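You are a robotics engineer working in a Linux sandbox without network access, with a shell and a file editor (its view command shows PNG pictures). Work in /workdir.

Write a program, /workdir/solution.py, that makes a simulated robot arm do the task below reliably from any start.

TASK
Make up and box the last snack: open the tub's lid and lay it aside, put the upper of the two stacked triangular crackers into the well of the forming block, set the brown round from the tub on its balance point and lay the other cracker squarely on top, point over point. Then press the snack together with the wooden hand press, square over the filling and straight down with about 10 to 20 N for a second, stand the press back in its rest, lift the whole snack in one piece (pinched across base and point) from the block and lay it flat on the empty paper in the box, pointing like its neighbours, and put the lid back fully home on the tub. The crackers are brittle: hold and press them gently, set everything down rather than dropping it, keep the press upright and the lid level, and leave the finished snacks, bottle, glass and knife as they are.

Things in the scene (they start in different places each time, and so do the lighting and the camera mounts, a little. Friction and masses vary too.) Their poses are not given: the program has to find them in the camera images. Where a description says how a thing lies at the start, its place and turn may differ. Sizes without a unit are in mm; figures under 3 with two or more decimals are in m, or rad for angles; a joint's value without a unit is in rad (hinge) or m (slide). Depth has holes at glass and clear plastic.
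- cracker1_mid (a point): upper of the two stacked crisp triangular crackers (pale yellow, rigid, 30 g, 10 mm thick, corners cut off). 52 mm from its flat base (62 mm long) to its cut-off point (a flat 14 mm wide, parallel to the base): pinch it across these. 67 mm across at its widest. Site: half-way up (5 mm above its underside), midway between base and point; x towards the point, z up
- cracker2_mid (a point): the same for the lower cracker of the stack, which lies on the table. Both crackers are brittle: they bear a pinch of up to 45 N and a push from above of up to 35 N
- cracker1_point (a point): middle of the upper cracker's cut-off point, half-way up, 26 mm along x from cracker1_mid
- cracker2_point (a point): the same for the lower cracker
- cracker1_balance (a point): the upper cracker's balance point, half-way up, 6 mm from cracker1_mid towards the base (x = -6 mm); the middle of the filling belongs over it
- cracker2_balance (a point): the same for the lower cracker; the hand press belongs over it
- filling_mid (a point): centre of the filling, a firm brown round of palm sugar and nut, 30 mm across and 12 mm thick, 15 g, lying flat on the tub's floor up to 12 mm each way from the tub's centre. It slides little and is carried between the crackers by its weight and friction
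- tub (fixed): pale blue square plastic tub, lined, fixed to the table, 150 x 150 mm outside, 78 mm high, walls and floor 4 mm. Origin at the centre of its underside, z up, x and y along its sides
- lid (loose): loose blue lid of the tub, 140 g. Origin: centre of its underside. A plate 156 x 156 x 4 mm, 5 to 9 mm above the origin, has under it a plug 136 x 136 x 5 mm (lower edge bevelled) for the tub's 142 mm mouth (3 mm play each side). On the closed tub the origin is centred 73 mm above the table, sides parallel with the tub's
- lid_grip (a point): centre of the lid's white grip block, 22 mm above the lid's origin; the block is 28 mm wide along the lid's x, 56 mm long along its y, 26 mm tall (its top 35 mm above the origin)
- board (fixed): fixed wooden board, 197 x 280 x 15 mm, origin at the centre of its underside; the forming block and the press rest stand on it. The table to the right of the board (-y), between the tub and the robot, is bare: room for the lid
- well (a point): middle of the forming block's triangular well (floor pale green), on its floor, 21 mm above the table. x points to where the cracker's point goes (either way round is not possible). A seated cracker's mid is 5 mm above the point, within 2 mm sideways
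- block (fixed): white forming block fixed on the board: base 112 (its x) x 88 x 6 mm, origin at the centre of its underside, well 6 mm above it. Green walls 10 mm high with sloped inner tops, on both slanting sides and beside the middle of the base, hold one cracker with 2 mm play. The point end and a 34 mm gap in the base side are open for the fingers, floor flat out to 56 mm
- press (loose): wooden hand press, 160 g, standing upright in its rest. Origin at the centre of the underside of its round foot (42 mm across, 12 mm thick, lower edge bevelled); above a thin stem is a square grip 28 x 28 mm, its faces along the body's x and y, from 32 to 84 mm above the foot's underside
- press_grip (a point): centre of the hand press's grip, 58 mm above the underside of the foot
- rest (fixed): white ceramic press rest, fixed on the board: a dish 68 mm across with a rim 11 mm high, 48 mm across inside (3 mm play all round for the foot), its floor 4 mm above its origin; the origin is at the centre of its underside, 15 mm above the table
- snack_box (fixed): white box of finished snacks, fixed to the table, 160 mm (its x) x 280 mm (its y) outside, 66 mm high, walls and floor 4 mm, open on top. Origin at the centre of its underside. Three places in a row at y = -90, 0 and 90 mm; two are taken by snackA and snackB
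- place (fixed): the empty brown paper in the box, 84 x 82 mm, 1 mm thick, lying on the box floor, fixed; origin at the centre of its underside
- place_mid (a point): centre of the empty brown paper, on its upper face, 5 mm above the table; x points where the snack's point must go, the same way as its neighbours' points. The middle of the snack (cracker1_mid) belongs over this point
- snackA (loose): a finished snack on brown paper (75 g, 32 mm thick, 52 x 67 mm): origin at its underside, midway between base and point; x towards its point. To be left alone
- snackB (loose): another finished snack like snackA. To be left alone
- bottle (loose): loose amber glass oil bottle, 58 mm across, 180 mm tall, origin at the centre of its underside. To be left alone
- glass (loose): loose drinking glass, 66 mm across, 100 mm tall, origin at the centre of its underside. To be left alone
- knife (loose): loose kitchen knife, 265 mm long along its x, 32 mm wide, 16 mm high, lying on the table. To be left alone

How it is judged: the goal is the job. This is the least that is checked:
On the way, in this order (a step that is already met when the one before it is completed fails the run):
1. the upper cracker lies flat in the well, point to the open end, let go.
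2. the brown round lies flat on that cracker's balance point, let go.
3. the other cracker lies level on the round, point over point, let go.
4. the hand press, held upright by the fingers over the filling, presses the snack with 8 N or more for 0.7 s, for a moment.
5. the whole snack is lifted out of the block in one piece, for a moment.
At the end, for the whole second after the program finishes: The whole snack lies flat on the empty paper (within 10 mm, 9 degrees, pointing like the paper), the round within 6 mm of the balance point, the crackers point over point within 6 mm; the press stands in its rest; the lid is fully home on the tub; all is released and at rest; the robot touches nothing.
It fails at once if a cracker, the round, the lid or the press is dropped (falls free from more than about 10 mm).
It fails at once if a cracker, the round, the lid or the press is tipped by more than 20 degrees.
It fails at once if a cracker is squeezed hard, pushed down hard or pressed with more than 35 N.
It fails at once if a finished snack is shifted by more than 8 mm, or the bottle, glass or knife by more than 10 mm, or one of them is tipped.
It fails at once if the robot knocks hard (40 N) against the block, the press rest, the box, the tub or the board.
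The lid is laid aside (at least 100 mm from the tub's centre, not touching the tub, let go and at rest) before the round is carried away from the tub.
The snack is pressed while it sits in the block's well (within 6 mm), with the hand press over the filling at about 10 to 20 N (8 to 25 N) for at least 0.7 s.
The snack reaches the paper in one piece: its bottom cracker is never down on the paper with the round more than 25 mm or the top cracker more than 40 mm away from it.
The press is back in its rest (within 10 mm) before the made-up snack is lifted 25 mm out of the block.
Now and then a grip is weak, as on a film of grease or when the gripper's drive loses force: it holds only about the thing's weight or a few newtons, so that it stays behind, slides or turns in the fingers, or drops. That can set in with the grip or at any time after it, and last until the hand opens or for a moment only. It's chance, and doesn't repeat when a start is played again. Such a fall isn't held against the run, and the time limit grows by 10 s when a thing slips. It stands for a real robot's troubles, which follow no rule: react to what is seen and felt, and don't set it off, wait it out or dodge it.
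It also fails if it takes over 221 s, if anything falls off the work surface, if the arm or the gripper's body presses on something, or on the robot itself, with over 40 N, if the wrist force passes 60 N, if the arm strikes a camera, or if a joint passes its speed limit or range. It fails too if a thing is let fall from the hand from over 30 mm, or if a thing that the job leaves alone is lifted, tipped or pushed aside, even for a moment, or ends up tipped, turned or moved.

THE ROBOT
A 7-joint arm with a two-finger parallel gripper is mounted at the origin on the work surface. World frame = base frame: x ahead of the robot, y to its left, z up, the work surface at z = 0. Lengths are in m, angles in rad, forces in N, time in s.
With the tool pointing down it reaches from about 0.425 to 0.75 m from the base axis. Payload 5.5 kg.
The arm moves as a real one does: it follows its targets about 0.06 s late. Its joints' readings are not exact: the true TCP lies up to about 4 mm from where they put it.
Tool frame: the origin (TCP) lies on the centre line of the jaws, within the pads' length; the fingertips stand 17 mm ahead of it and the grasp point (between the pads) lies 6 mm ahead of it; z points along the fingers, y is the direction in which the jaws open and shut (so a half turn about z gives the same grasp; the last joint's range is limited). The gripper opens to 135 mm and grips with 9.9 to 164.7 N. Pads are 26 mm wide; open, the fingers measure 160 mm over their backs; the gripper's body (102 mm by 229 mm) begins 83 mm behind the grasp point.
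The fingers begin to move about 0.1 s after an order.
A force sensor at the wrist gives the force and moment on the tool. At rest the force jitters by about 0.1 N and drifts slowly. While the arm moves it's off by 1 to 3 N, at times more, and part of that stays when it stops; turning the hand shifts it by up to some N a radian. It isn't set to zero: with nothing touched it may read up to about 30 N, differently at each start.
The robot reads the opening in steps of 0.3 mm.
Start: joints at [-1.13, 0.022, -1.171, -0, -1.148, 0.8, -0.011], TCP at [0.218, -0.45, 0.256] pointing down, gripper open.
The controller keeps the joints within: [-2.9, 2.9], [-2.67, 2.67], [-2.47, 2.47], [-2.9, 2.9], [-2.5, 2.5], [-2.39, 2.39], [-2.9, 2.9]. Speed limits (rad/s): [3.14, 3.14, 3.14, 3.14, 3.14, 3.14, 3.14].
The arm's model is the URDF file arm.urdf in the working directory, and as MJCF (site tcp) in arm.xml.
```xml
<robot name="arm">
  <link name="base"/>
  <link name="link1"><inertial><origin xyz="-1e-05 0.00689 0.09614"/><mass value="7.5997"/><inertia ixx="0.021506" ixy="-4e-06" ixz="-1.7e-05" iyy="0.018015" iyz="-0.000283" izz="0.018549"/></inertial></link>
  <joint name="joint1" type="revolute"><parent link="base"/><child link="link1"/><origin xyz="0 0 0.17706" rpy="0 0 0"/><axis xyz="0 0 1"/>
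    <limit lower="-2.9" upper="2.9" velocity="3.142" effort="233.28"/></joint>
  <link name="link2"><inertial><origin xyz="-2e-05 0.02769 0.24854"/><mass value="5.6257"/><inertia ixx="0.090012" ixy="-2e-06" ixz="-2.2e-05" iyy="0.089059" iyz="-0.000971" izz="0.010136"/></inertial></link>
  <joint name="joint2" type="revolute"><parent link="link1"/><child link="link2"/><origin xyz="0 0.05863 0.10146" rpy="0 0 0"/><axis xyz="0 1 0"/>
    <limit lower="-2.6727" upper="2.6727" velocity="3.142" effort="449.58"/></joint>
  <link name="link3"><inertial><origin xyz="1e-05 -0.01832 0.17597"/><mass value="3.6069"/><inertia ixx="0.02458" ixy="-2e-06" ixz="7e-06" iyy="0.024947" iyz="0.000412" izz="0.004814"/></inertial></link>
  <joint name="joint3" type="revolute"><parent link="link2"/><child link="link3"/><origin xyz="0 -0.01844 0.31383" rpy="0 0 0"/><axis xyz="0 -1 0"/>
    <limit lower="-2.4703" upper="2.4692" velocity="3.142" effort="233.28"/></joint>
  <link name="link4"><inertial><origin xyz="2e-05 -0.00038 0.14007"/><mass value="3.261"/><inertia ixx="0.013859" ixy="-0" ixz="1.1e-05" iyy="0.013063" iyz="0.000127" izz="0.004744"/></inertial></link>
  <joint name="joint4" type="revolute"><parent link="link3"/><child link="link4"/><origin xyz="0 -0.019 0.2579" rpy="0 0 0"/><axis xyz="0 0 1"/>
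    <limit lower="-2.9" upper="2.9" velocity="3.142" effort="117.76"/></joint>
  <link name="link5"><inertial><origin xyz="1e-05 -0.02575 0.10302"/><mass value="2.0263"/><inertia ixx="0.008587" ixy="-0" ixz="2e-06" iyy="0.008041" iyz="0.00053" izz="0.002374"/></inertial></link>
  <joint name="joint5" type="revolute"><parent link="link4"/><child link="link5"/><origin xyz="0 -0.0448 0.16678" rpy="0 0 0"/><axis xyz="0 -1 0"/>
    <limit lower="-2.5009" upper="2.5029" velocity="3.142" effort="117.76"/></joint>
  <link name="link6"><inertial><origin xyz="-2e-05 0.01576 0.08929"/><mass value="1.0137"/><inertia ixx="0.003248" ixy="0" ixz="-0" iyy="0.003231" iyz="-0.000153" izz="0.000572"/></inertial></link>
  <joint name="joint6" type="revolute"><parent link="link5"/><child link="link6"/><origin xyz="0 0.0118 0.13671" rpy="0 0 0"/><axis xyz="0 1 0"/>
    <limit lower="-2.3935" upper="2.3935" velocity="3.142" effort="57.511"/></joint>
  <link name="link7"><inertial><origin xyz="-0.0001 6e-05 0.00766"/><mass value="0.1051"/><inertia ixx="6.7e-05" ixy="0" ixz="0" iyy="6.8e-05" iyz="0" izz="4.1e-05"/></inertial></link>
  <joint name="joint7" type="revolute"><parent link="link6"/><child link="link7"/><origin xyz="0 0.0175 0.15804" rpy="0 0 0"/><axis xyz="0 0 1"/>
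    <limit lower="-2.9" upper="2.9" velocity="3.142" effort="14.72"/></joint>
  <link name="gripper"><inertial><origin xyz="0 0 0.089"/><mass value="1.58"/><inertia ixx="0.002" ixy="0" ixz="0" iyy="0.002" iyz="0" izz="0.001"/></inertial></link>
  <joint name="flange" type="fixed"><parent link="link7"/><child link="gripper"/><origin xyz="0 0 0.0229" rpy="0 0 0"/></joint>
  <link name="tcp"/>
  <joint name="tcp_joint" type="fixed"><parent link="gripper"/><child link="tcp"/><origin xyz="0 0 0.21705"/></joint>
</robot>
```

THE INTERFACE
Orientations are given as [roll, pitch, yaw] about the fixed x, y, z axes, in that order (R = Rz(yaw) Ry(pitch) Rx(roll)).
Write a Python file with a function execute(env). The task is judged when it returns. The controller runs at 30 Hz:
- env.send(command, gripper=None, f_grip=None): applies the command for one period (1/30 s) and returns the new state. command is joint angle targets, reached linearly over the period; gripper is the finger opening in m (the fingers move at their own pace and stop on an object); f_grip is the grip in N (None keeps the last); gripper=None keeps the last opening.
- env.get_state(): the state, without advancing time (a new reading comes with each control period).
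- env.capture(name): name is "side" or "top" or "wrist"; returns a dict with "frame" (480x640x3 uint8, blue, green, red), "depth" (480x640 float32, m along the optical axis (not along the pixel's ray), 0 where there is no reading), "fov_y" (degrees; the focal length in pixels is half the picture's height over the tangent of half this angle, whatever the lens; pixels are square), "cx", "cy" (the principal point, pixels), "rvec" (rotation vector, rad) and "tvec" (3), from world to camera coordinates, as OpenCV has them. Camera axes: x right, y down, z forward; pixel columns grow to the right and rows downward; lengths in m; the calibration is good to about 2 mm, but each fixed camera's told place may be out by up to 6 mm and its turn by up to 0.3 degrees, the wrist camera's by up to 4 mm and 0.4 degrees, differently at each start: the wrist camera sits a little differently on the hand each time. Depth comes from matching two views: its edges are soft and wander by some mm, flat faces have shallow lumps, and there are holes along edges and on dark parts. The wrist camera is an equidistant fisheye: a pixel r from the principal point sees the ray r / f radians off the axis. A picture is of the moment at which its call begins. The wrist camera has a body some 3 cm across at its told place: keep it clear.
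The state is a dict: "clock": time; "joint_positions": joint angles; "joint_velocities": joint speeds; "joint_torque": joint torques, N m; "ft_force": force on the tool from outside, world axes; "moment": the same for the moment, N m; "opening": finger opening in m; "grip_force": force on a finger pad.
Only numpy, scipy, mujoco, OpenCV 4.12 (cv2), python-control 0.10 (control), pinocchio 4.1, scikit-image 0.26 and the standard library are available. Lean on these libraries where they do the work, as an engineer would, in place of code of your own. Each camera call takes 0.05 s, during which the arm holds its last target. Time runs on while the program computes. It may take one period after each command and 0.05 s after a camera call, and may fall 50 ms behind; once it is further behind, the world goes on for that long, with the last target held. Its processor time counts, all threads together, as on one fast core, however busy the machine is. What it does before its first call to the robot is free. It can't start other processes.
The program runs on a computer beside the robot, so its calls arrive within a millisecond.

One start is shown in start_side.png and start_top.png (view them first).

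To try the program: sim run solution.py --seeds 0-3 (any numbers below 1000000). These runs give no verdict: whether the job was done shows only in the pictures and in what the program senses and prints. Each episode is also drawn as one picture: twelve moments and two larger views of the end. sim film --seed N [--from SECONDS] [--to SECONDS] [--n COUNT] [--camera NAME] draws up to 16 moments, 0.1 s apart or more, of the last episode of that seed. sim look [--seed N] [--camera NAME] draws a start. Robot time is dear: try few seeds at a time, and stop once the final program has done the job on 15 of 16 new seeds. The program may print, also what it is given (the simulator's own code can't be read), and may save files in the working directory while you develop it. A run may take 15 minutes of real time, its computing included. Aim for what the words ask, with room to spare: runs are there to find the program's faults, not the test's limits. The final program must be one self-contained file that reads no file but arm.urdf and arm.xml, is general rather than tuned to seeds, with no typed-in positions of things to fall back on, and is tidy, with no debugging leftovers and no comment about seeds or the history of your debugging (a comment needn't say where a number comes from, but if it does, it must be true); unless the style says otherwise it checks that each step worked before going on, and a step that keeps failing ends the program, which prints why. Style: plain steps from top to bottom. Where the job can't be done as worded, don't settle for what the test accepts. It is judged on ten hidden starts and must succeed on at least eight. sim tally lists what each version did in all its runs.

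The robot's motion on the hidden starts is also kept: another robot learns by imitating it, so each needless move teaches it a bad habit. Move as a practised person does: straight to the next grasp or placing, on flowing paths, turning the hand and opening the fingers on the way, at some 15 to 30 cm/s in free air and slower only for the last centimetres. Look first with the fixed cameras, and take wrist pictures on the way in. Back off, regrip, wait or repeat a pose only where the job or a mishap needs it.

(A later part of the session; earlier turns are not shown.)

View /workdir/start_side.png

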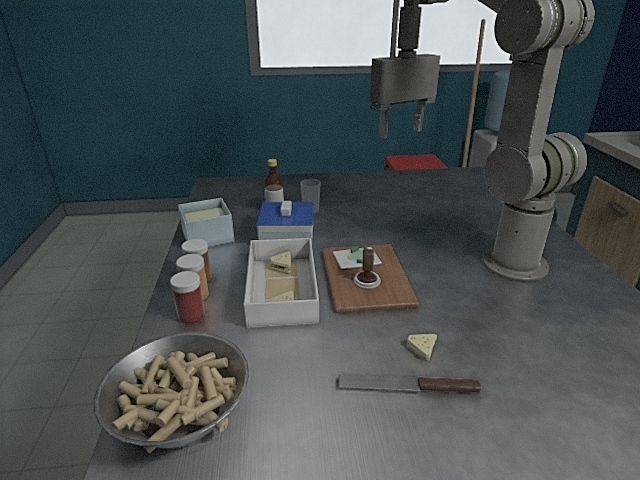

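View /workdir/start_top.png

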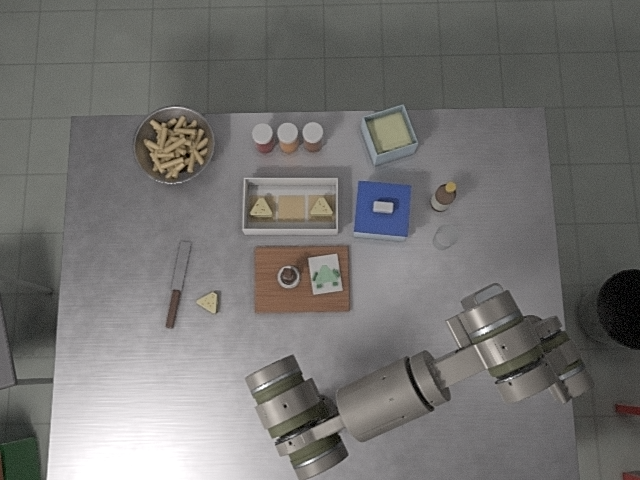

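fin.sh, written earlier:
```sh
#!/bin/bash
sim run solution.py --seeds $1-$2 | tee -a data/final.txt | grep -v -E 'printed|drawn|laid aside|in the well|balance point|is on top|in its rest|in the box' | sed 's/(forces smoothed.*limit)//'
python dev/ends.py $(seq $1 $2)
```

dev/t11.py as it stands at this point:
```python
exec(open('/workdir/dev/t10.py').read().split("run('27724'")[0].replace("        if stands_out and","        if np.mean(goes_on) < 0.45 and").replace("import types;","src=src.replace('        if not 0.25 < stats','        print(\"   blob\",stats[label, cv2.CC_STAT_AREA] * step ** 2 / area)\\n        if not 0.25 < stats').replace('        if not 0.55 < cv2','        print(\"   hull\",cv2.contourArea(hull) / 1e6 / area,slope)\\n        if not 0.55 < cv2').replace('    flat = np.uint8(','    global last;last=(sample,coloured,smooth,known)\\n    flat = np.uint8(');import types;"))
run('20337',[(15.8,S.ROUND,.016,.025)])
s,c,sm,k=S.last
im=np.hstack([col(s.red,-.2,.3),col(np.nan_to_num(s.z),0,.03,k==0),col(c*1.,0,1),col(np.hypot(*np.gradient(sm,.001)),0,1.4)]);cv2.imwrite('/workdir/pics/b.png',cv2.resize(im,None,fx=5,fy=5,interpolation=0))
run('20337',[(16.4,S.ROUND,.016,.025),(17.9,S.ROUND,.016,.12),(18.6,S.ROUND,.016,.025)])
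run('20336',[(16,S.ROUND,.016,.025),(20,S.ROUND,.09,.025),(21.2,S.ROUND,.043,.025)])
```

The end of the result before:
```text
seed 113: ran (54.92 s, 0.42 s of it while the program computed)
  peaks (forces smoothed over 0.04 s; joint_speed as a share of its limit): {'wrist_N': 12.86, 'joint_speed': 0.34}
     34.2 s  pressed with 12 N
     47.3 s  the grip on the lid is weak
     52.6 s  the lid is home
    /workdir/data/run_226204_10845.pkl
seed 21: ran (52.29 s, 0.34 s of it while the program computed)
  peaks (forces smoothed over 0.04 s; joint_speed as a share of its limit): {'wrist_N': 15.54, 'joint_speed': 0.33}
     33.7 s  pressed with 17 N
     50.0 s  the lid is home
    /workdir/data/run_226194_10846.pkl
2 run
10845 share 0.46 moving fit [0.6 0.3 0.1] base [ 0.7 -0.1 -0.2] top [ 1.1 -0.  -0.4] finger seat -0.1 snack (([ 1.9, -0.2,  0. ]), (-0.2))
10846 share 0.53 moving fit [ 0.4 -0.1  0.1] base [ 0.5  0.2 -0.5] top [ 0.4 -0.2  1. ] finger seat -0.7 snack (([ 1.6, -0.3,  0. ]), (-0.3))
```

```bash
cd /workdir && mv data/final.txt data/final_prev.txt; md5sum solution.py; cp solution.py dev/v_final3.py; dev/fin.sh 200 203
```

View /workdir/pics/ends.png

```text
3666da954cea3cac7b4c40fb87796a80  solution.py
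seed 200: ran (53.68 s, 0.28 s of it while the program computed)
  peaks : {'wrist_N': 12.69, 'joint_speed': 0.31}
     17.7 s  the grip on the round is weak
     35.7 s  pressed with 13 N
     51.5 s  the lid is home
seed 201: ran (53.55 s, 0.37 s of it while the program computed)
  peaks : {'wrist_N': 15.94, 'joint_speed': 0.29}
     35.4 s  pressed with 17 N
     51.3 s  the lid is home
seed 202: ran (52.39 s, 0.61 s of it while the program computed)
  peaks : {'wrist_N': 14.25, 'joint_speed': 0.29}
     34.2 s  pressed with 15 N
     50.2 s  the lid is home
seed 203: ran (55.1 s, 0.28 s of it while the program computed)
  peaks : {'wrist_N': 14.71, 'joint_speed': 0.39}
     36.1 s  pressed with 14 N
     52.9 s  the lid is home
4 run
```

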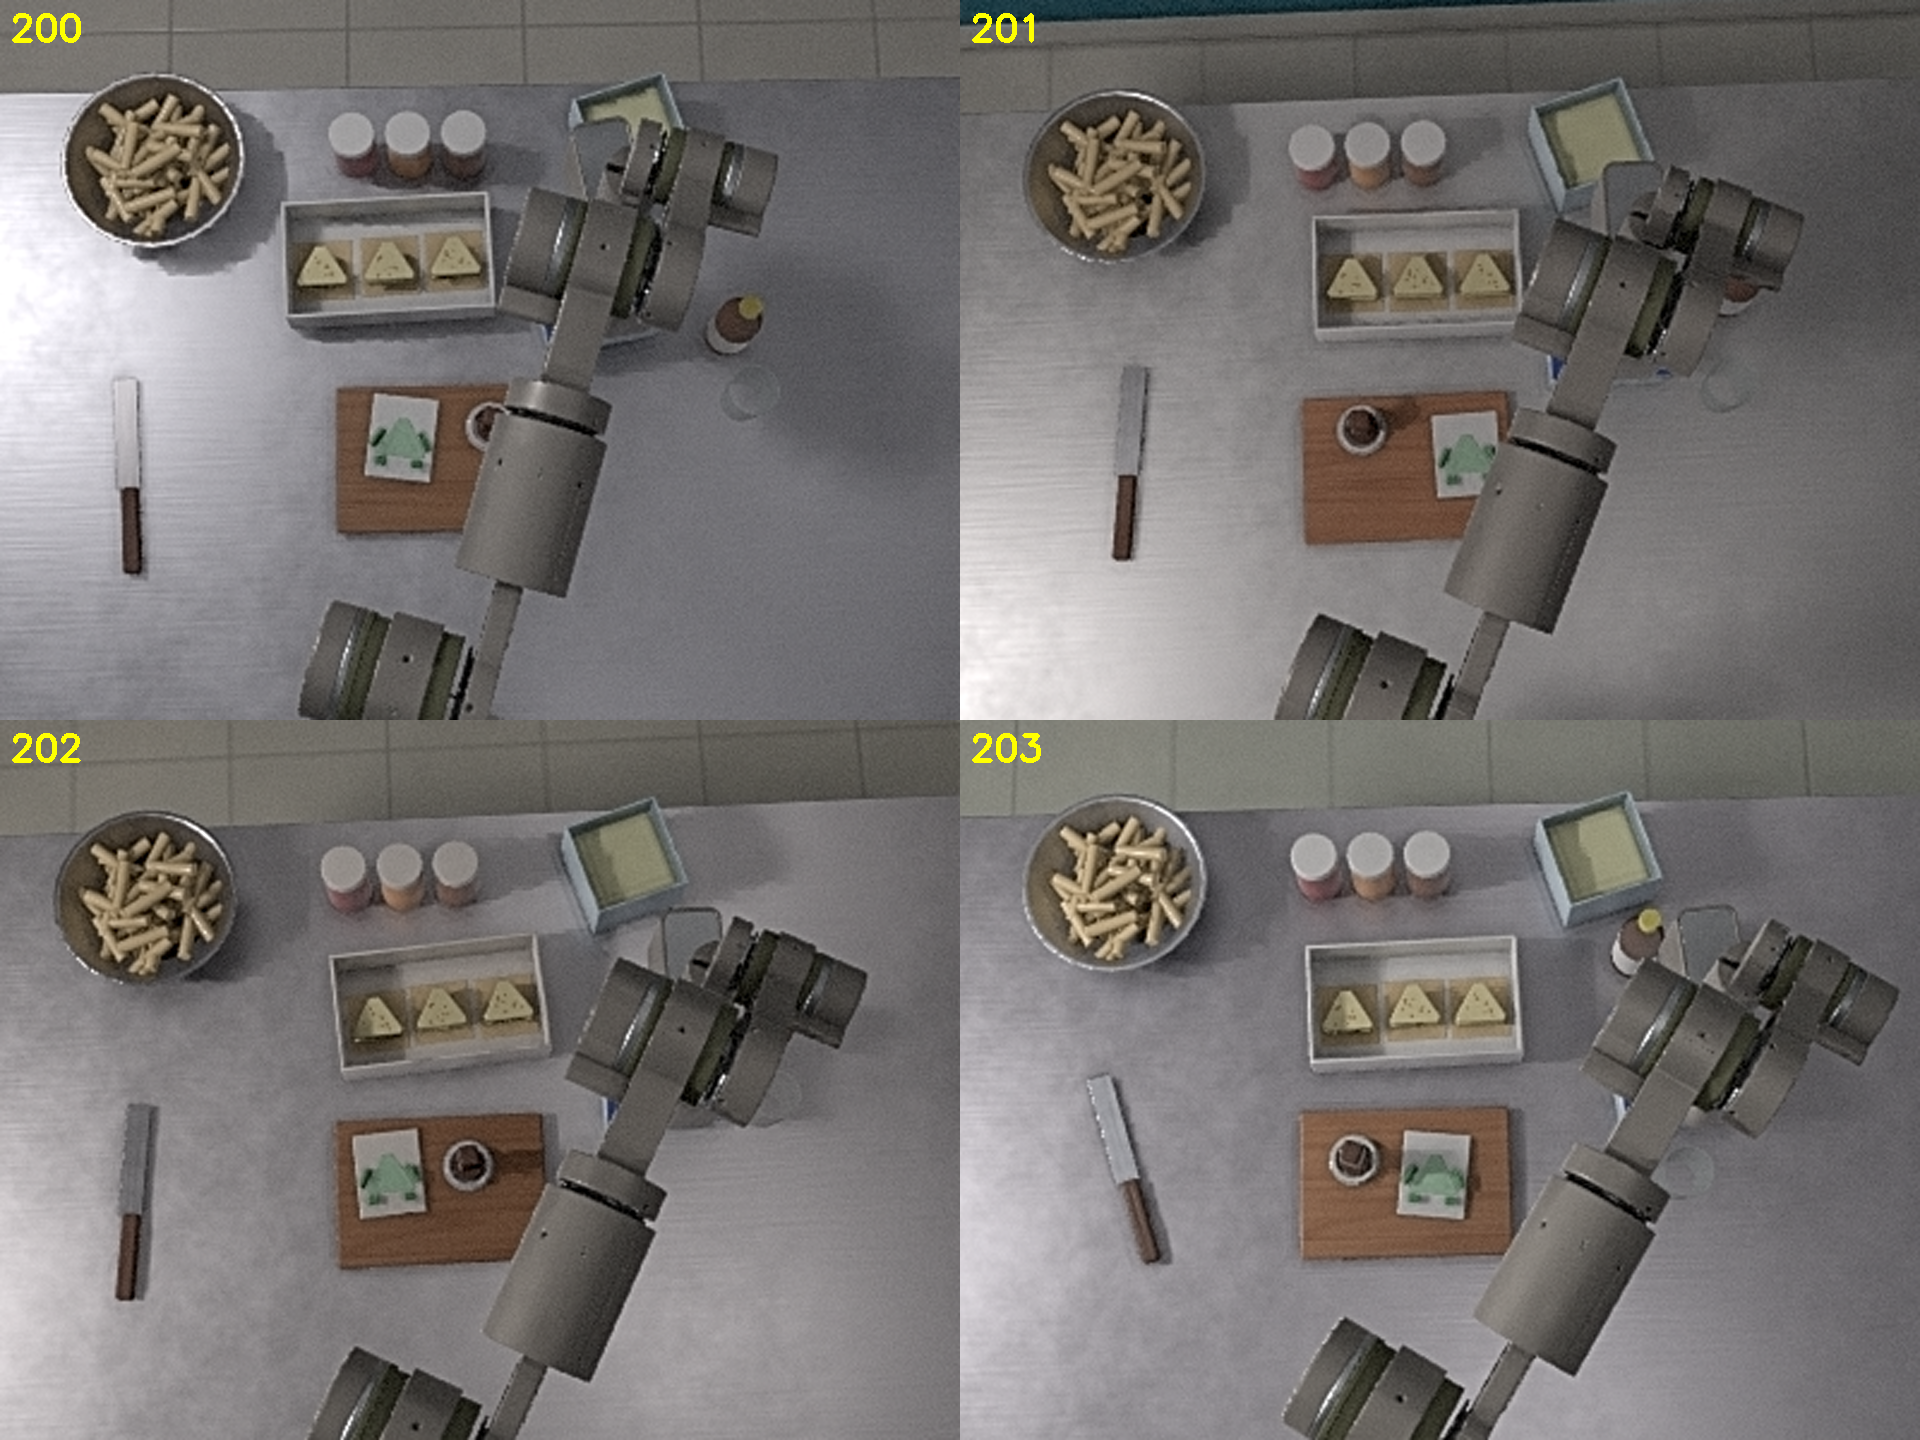

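```bash
cd /workdir && dev/fin.sh 204 207
```

View /workdir/pics/ends.png

```text
seed 204: ran (53.78 s, 0.38 s of it while the program computed)
  peaks : {'wrist_N': 16.83, 'joint_speed': 0.39}
     29.5 s  the grip on the press is weak
     35.2 s  pressed with 18 N
     51.6 s  the lid is home
seed 205: ran (55.08 s, 0.36 s of it while the program computed)
  peaks : {'wrist_N': 14.74, 'joint_speed': 0.28}
     35.7 s  pressed with 16 N
     52.9 s  the lid is home
seed 206: ran (52.86 s, 0.33 s of it while the program computed)
  peaks : {'wrist_N': 12.37, 'joint_speed': 0.53}
     32.5 s  the press slides in the fingers
     34.8 s  pressed with 12 N
     50.6 s  the lid is home
seed 207: ran (53.33 s, 0.31 s of it while the program computed)
  peaks : {'wrist_N': 16.08, 'joint_speed': 0.29}
     35.4 s  pressed with 17 N
     51.1 s  the lid is home
4 run
```

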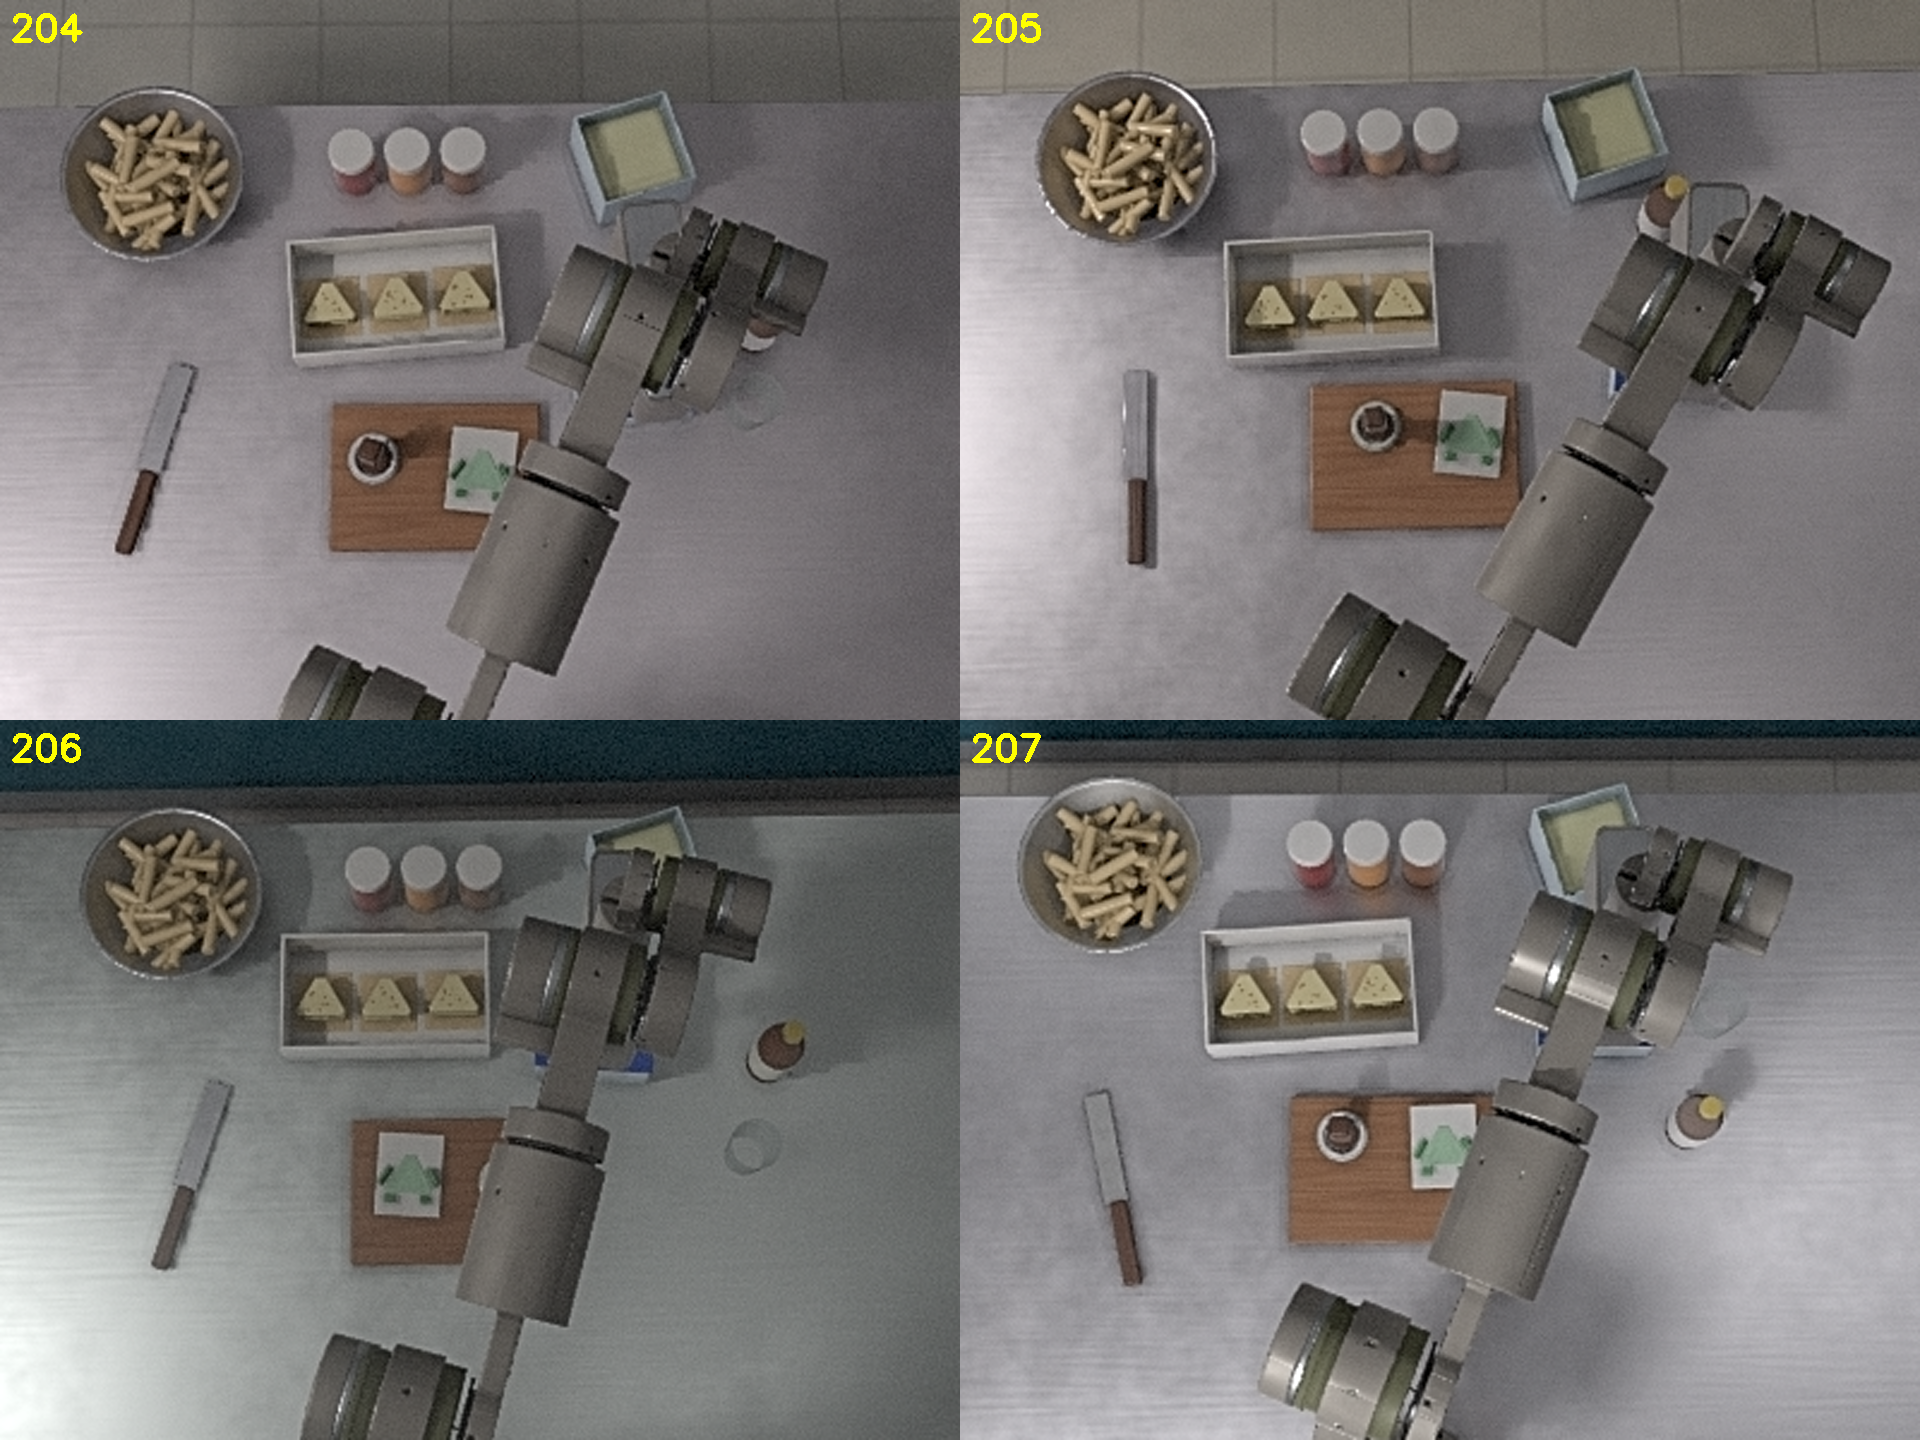

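```bash
cd /workdir && dev/fin.sh 208 211
```

View /workdir/pics/ends.png

```text
seed 208: ran (54.83 s, 0.31 s of it while the program computed)
  peaks : {'wrist_N': 14.53, 'joint_speed': 0.41}
     36.0 s  pressed with 15 N
     52.6 s  the lid is home
seed 209: ran (57.13 s, 0.3 s of it while the program computed)
  peaks : {'wrist_N': 14.16, 'joint_speed': 0.48}
     18.6 s  the grip on the round is weak
     37.8 s  pressed with 15 N
     54.9 s  the lid is home
seed 210: ran (56.86 s, 0.31 s of it while the program computed)
  peaks : {'wrist_N': 16.28, 'joint_speed': 0.36}
      3.8 s  the grip on the lid is weak
     19.8 s  the grip on the round is weak
     38.8 s  pressed with 17 N
     54.6 s  the lid is home
seed 211: ran (53.14 s, 0.29 s of it while the program computed)
  peaks : {'wrist_N': 14.59, 'joint_speed': 0.33}
     34.3 s  pressed with 15 N
     50.9 s  the lid is home
4 run
```

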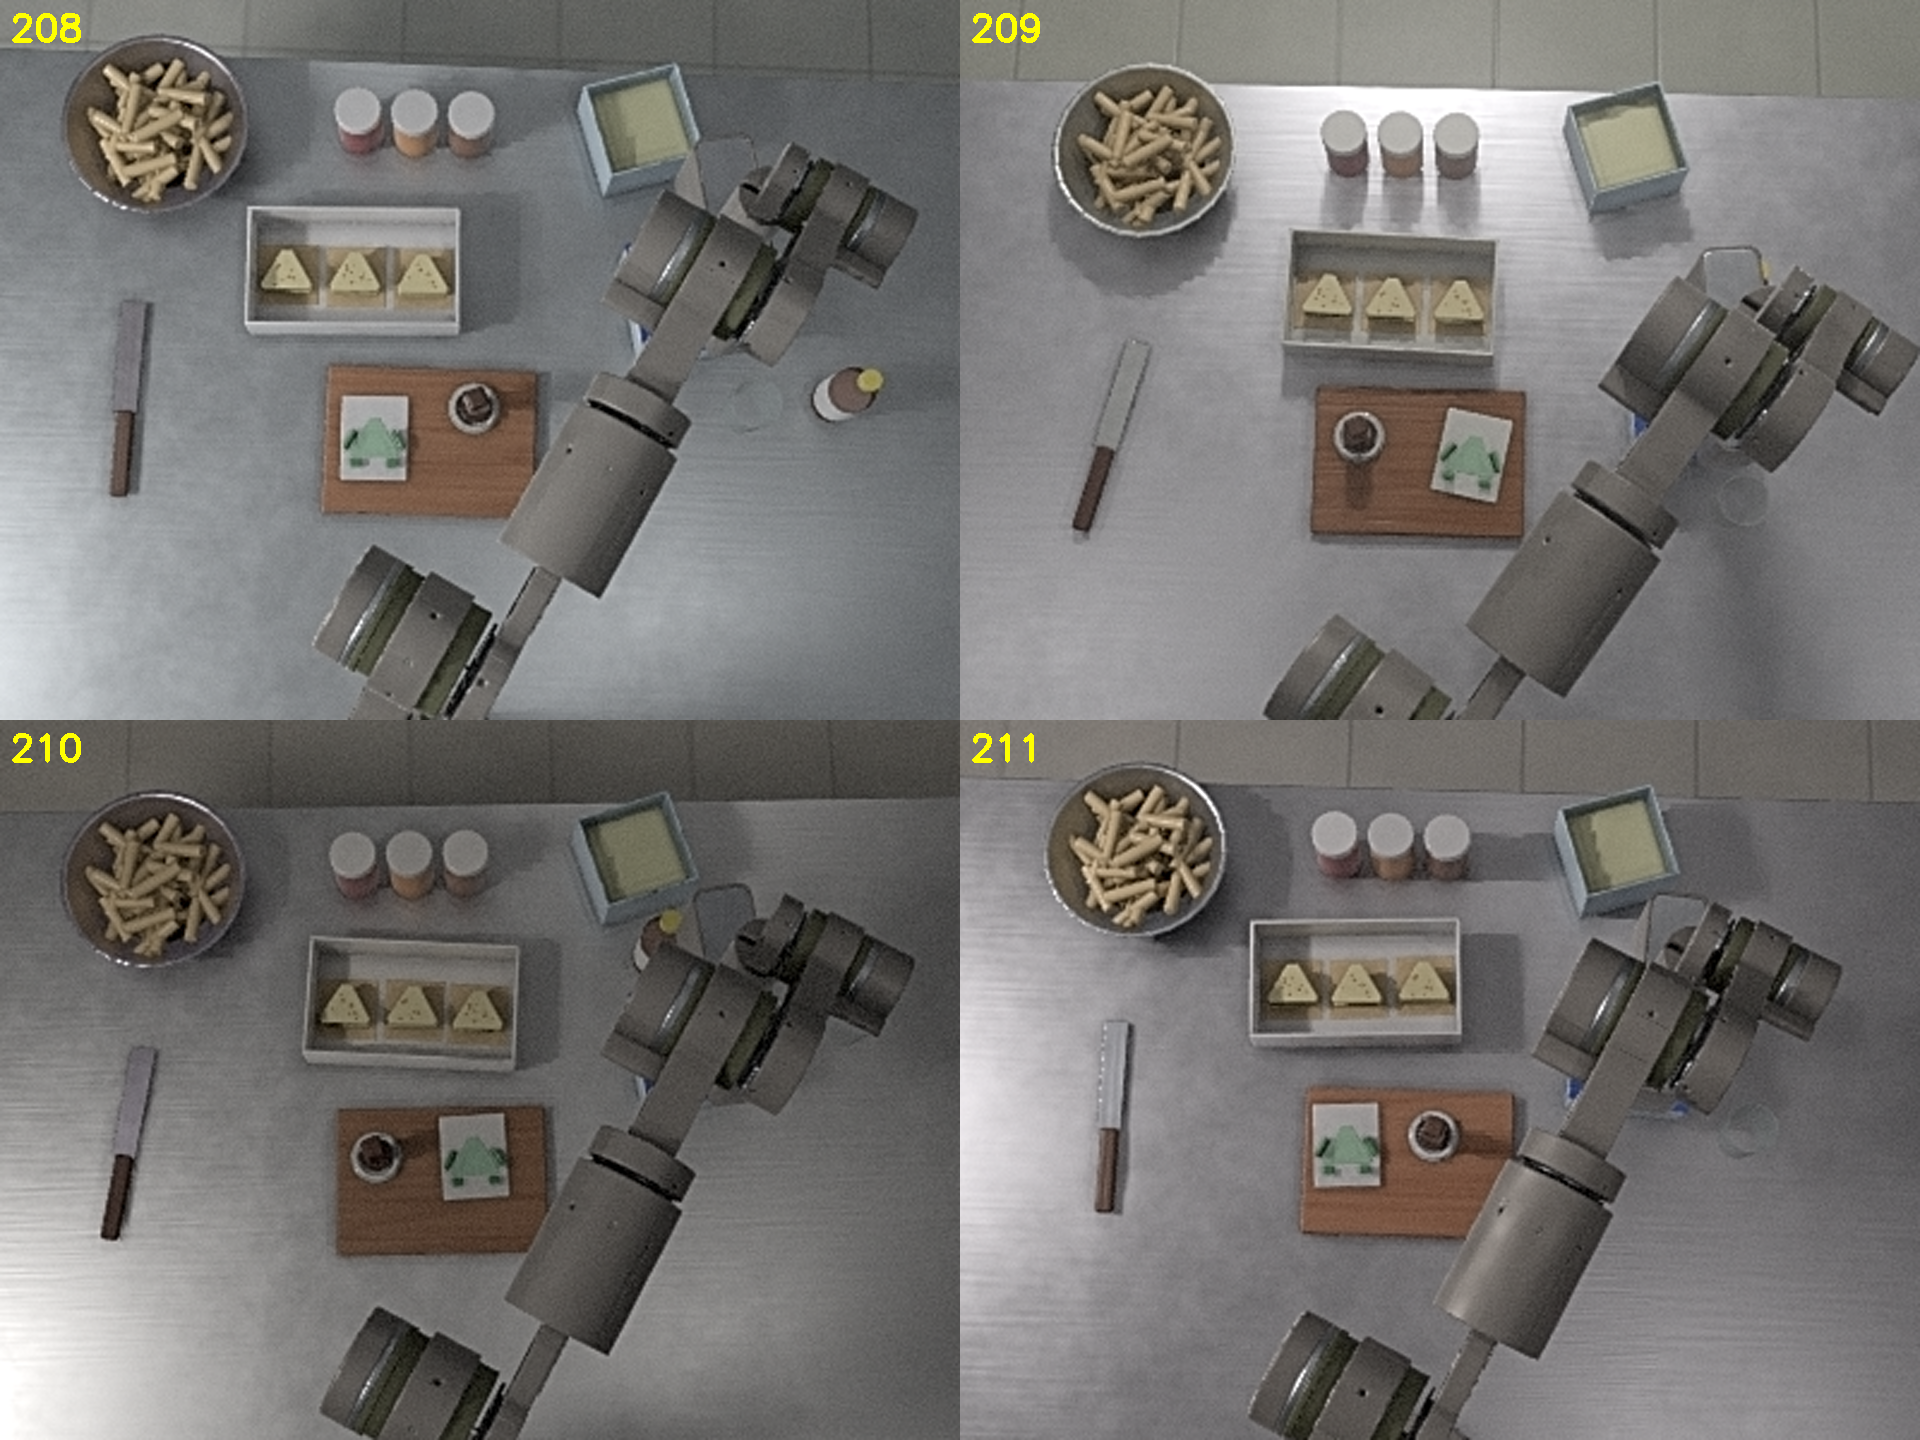

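```bash
cd /workdir && dev/fin.sh 212 215; python - <<'E'
import glob,os,cv2,numpy as np
o=[]
for s in range(200,216):
    im=cv2.imread(max(glob.glob('pics/film_*_%d.png'%s),key=os.path.getmtime))
    c=lambda t:cv2.resize(t[60:140,95:215],(240,160),interpolation=cv2.INTER_CUBIC)
    a=np.hstack([c(im[:225,:300]),c(im[450:675,900:])]);w=cv2.resize(im[745:985,60:540],(480,240))
    o.append(cv2.putText(np.vstack([a,w]),str(s),(4,20),0,.7,(0,255,255),2))
cv2.imwrite('pics/b.png',np.clip(np.vstack([np.hstack(o[i:i+4]) for i in range(0,16,4)])*1.3,0,255).astype('u1'))
E
```

View /workdir/pics/ends.png

View /workdir/pics/b.png

```text
seed 212: ran (56.03 s, 0.3 s of it while the program computed)
  peaks : {'wrist_N': 14.76, 'joint_speed': 0.43}
     18.3 s  the grip on the round is weak
     37.6 s  pressed with 15 N
     53.8 s  the lid is home
seed 213: ran (53.33 s, 0.31 s of it while the program computed)
  peaks : {'wrist_N': 14.85, 'joint_speed': 0.28}
     34.7 s  pressed with 15 N
     51.1 s  the lid is home
seed 214: ran (53.68 s, 0.29 s of it while the program computed)
  peaks : {'wrist_N': 14.71, 'joint_speed': 0.28}
     34.6 s  pressed with 16 N
     51.5 s  the lid is home
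seed 215: ran (56.7 s, 0.22 s of it while the program computed)
  peaks : {'wrist_N': 17.01, 'joint_speed': 0.35}
     38.3 s  pressed with 17 N
     54.5 s  the lid is home
4 run
```

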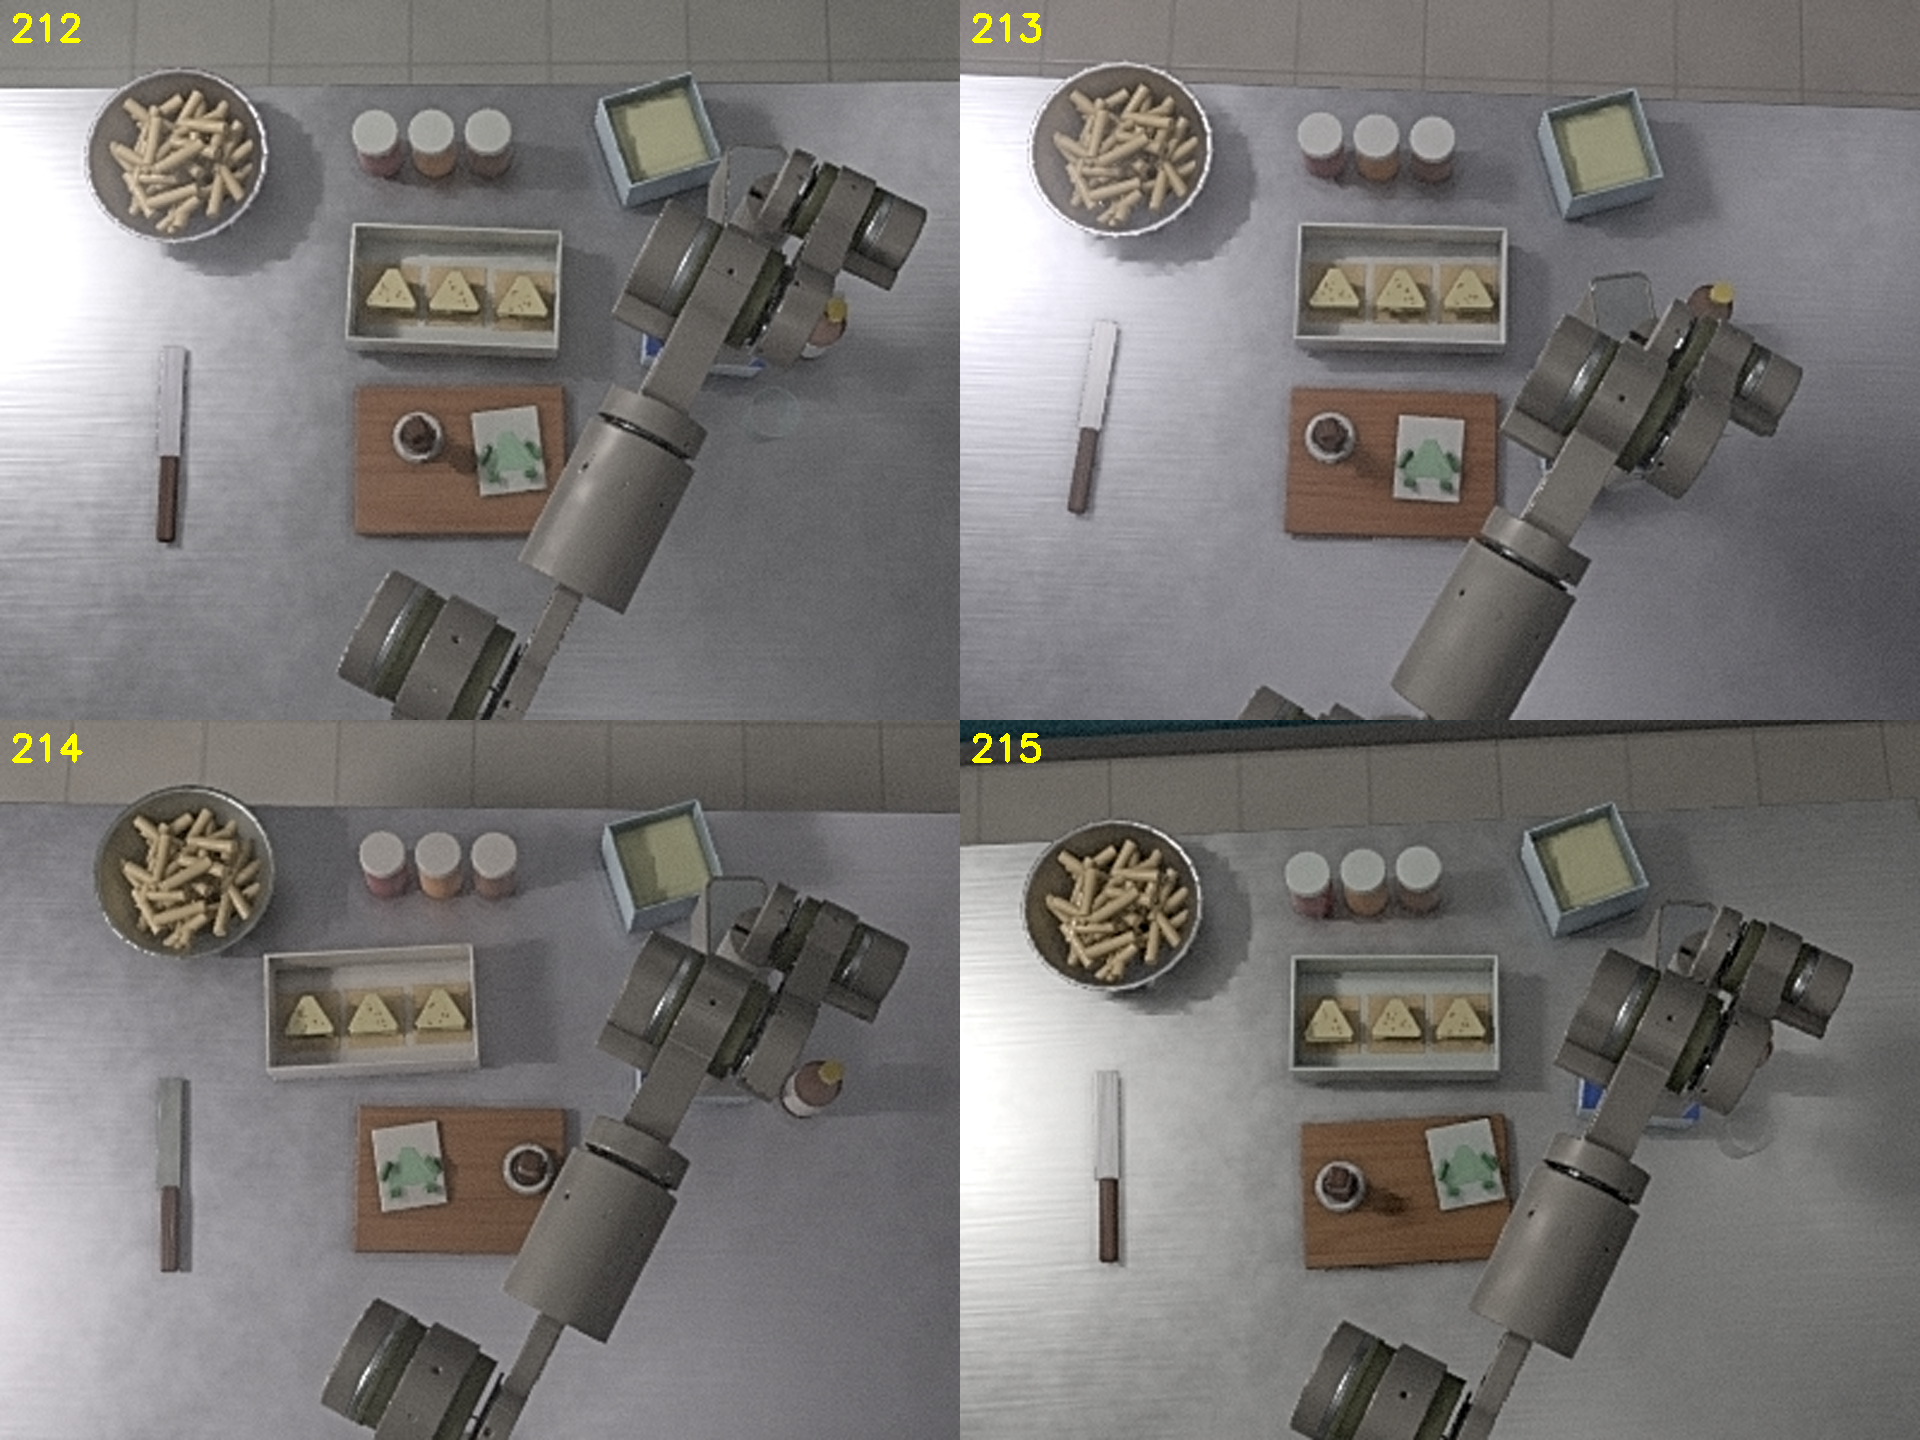

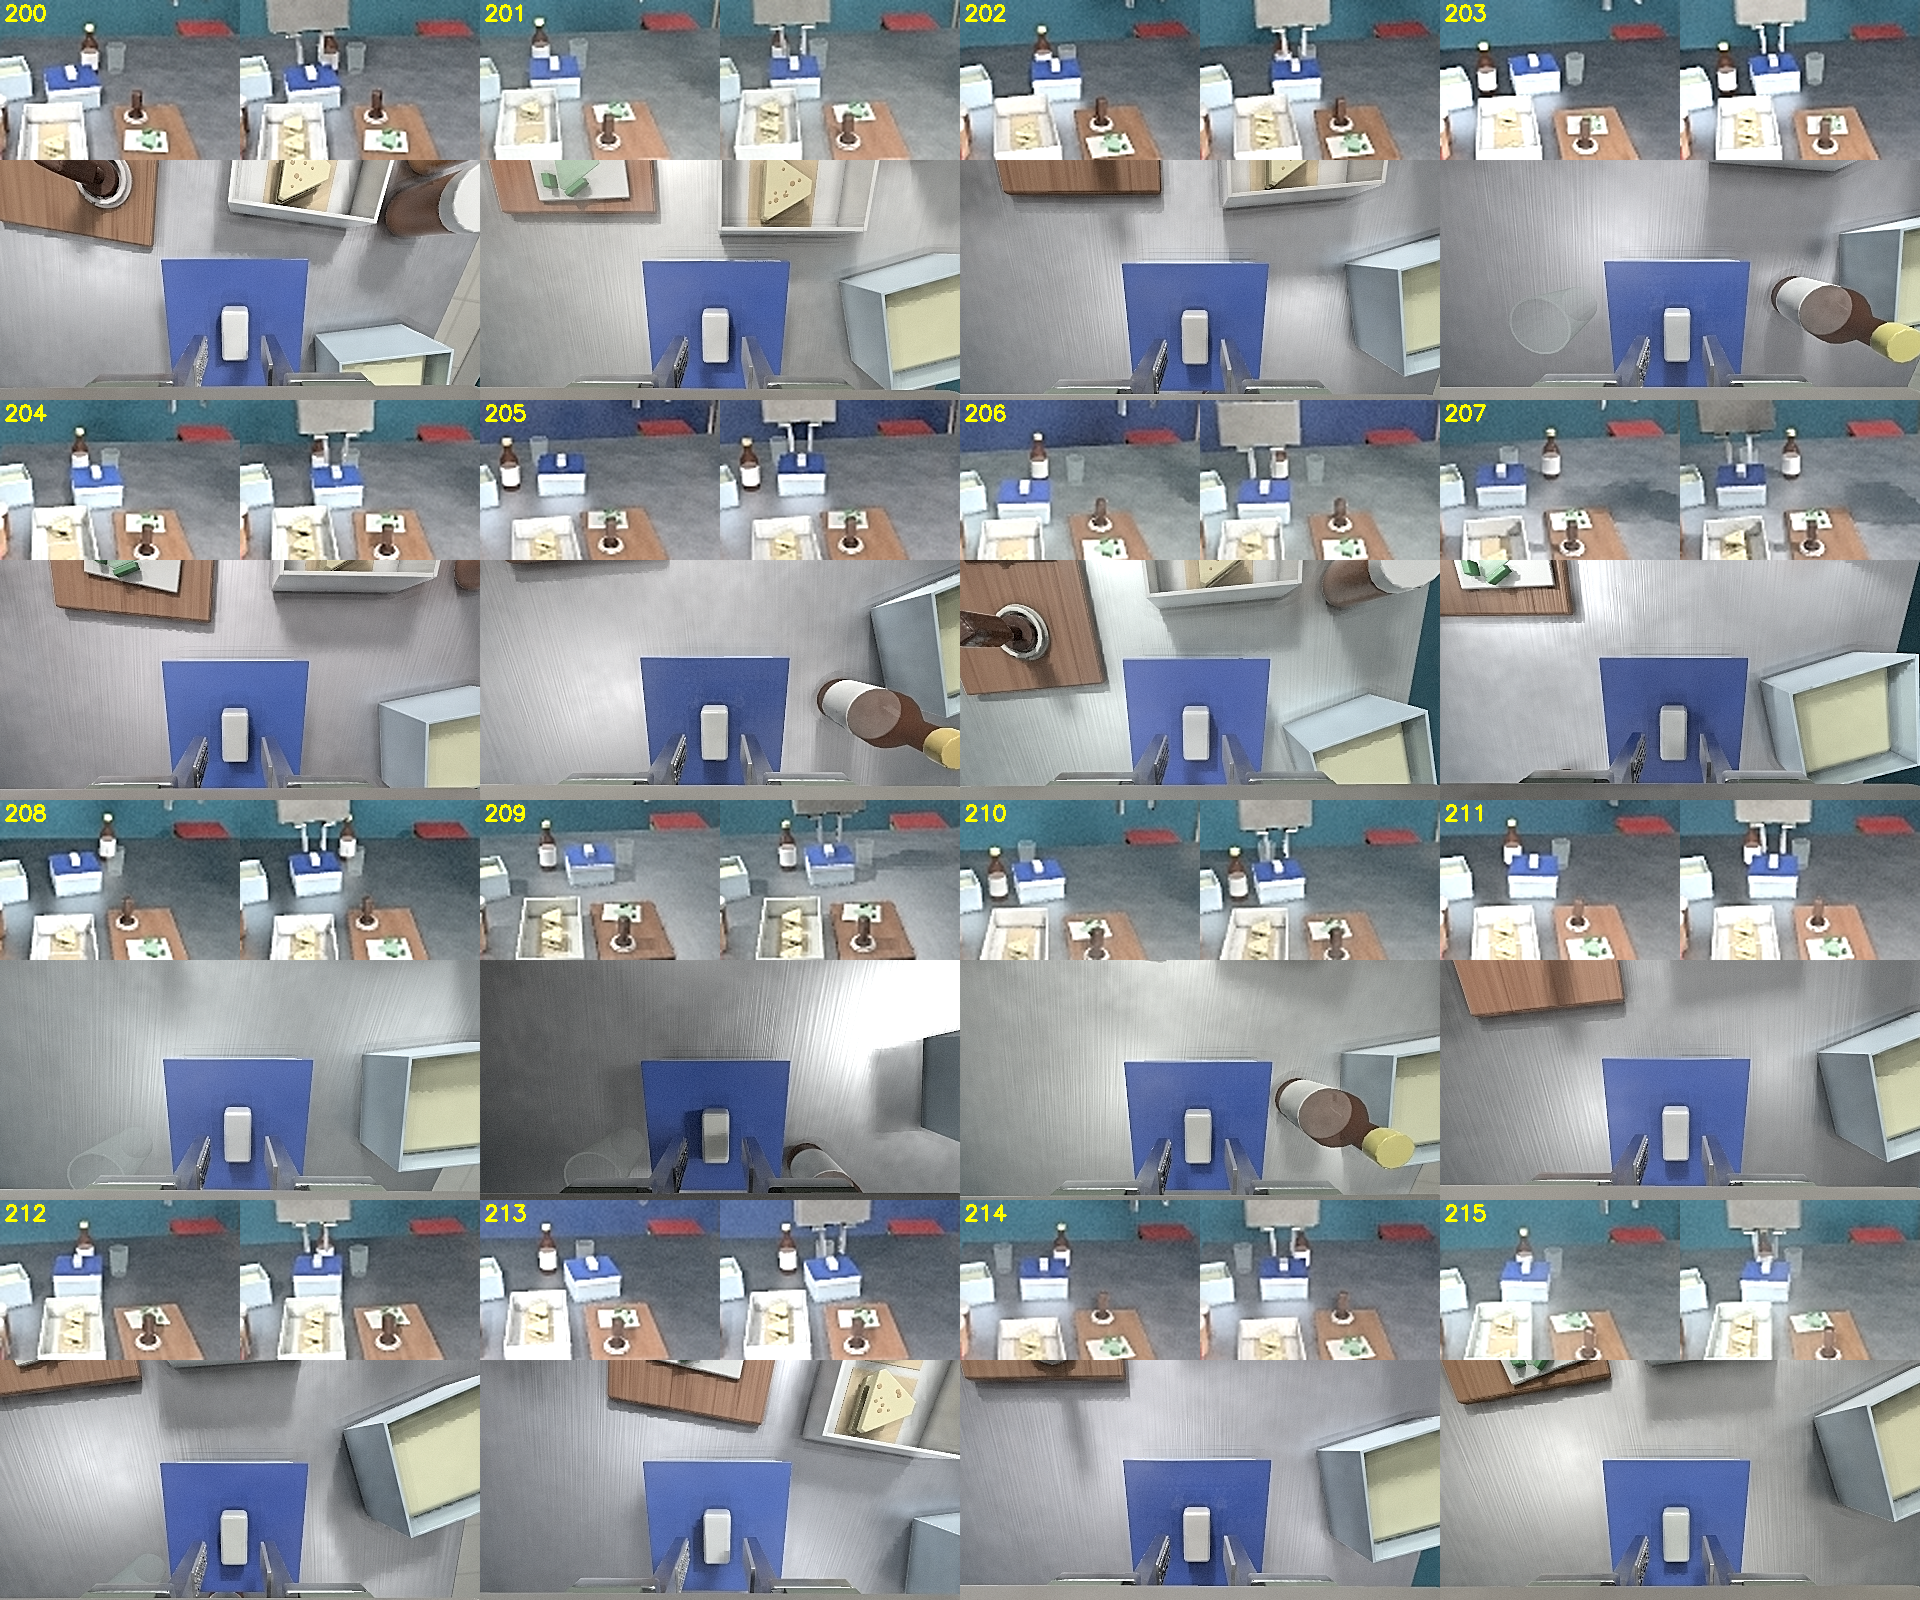

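```bash
cd /workdir && md5sum solution.py; sim tally | tail -25; grep -n -i -E 'seed|dbg|debug|todo|pickle|open\(' solution.py; wc -l solution.py; grep -c -E 'weak|slides' data/final.txt; grep -c 'lid is home' data/final.txt
```

```text
3666da954cea3cac7b4c40fb87796a80  solution.py
versions 1-1: 6 runs
version 2, dev/grab.py: 10 runs, on seeds 6-15; peak wrist force 0 N, highest fall 0 mm, largest shift of a thing to be left alone 0 mm
version 3, dev/survey.py: 5 runs, on seeds 0,2-3; peak wrist force 16 N, highest fall 0 mm, largest shift of a thing to be left alone 0 mm
version 4, dev/run.py: 14 runs, on seeds 0-9; peak wrist force 30 N, highest fall 33 mm, largest shift of a thing to be left alone 0 mm
version 5, dev/injA.py: 2 runs, on seeds 10-11; peak wrist force 62 N, highest fall 59 mm, largest shift of a thing to be left alone 0 mm
version 6, dev/injB.py: 3 runs, on seeds 12-14; peak wrist force 17 N, highest fall 61 mm, largest shift of a thing to be left alone 0 mm
version 7, dev/injC.py: 2 runs, on seeds 15-16; peak wrist force 15 N, highest fall 38 mm, largest shift of a thing to be left alone 0 mm
version 8, dev/injD.py: 2 runs, on seeds 17-18; peak wrist force 38 N, highest fall 16 mm, largest shift of a thing to be left alone 0 mm
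version 9, dev/run.py: 8 runs, on seeds 19-21,106-107,109,113; peak wrist force 21 N, highest fall 1 mm, largest shift of a thing to be left alone 0 mm
version 10, dev/injA.py: 2 runs, on seeds 10-11; peak wrist force 29 N, highest fall 65 mm, largest shift of a thing to be left alone 0 mm
version 11, solution.py: 8 runs, on seeds 100-107; peak wrist force 27 N, highest fall 1 mm, largest shift of a thing to be left alone 0 mm
version 12, solution.py: 8 runs, on seeds 108-115; peak wrist force 38 N, highest fall 1 mm, largest shift of a thing to be left alone 0 mm
version 13, solution.py as it stands: 16 runs, on seeds 200-215; peak wrist force 17 N, highest fall 1 mm, largest shift of a thing to be left alone 0 mm
690:    def open(self, gap):
905:        self.arm.open(thing.gap)
924:        arm.open(max(thing.gap, arm.state["opening"] + 0.008))
1150 solution.py
7
16
```

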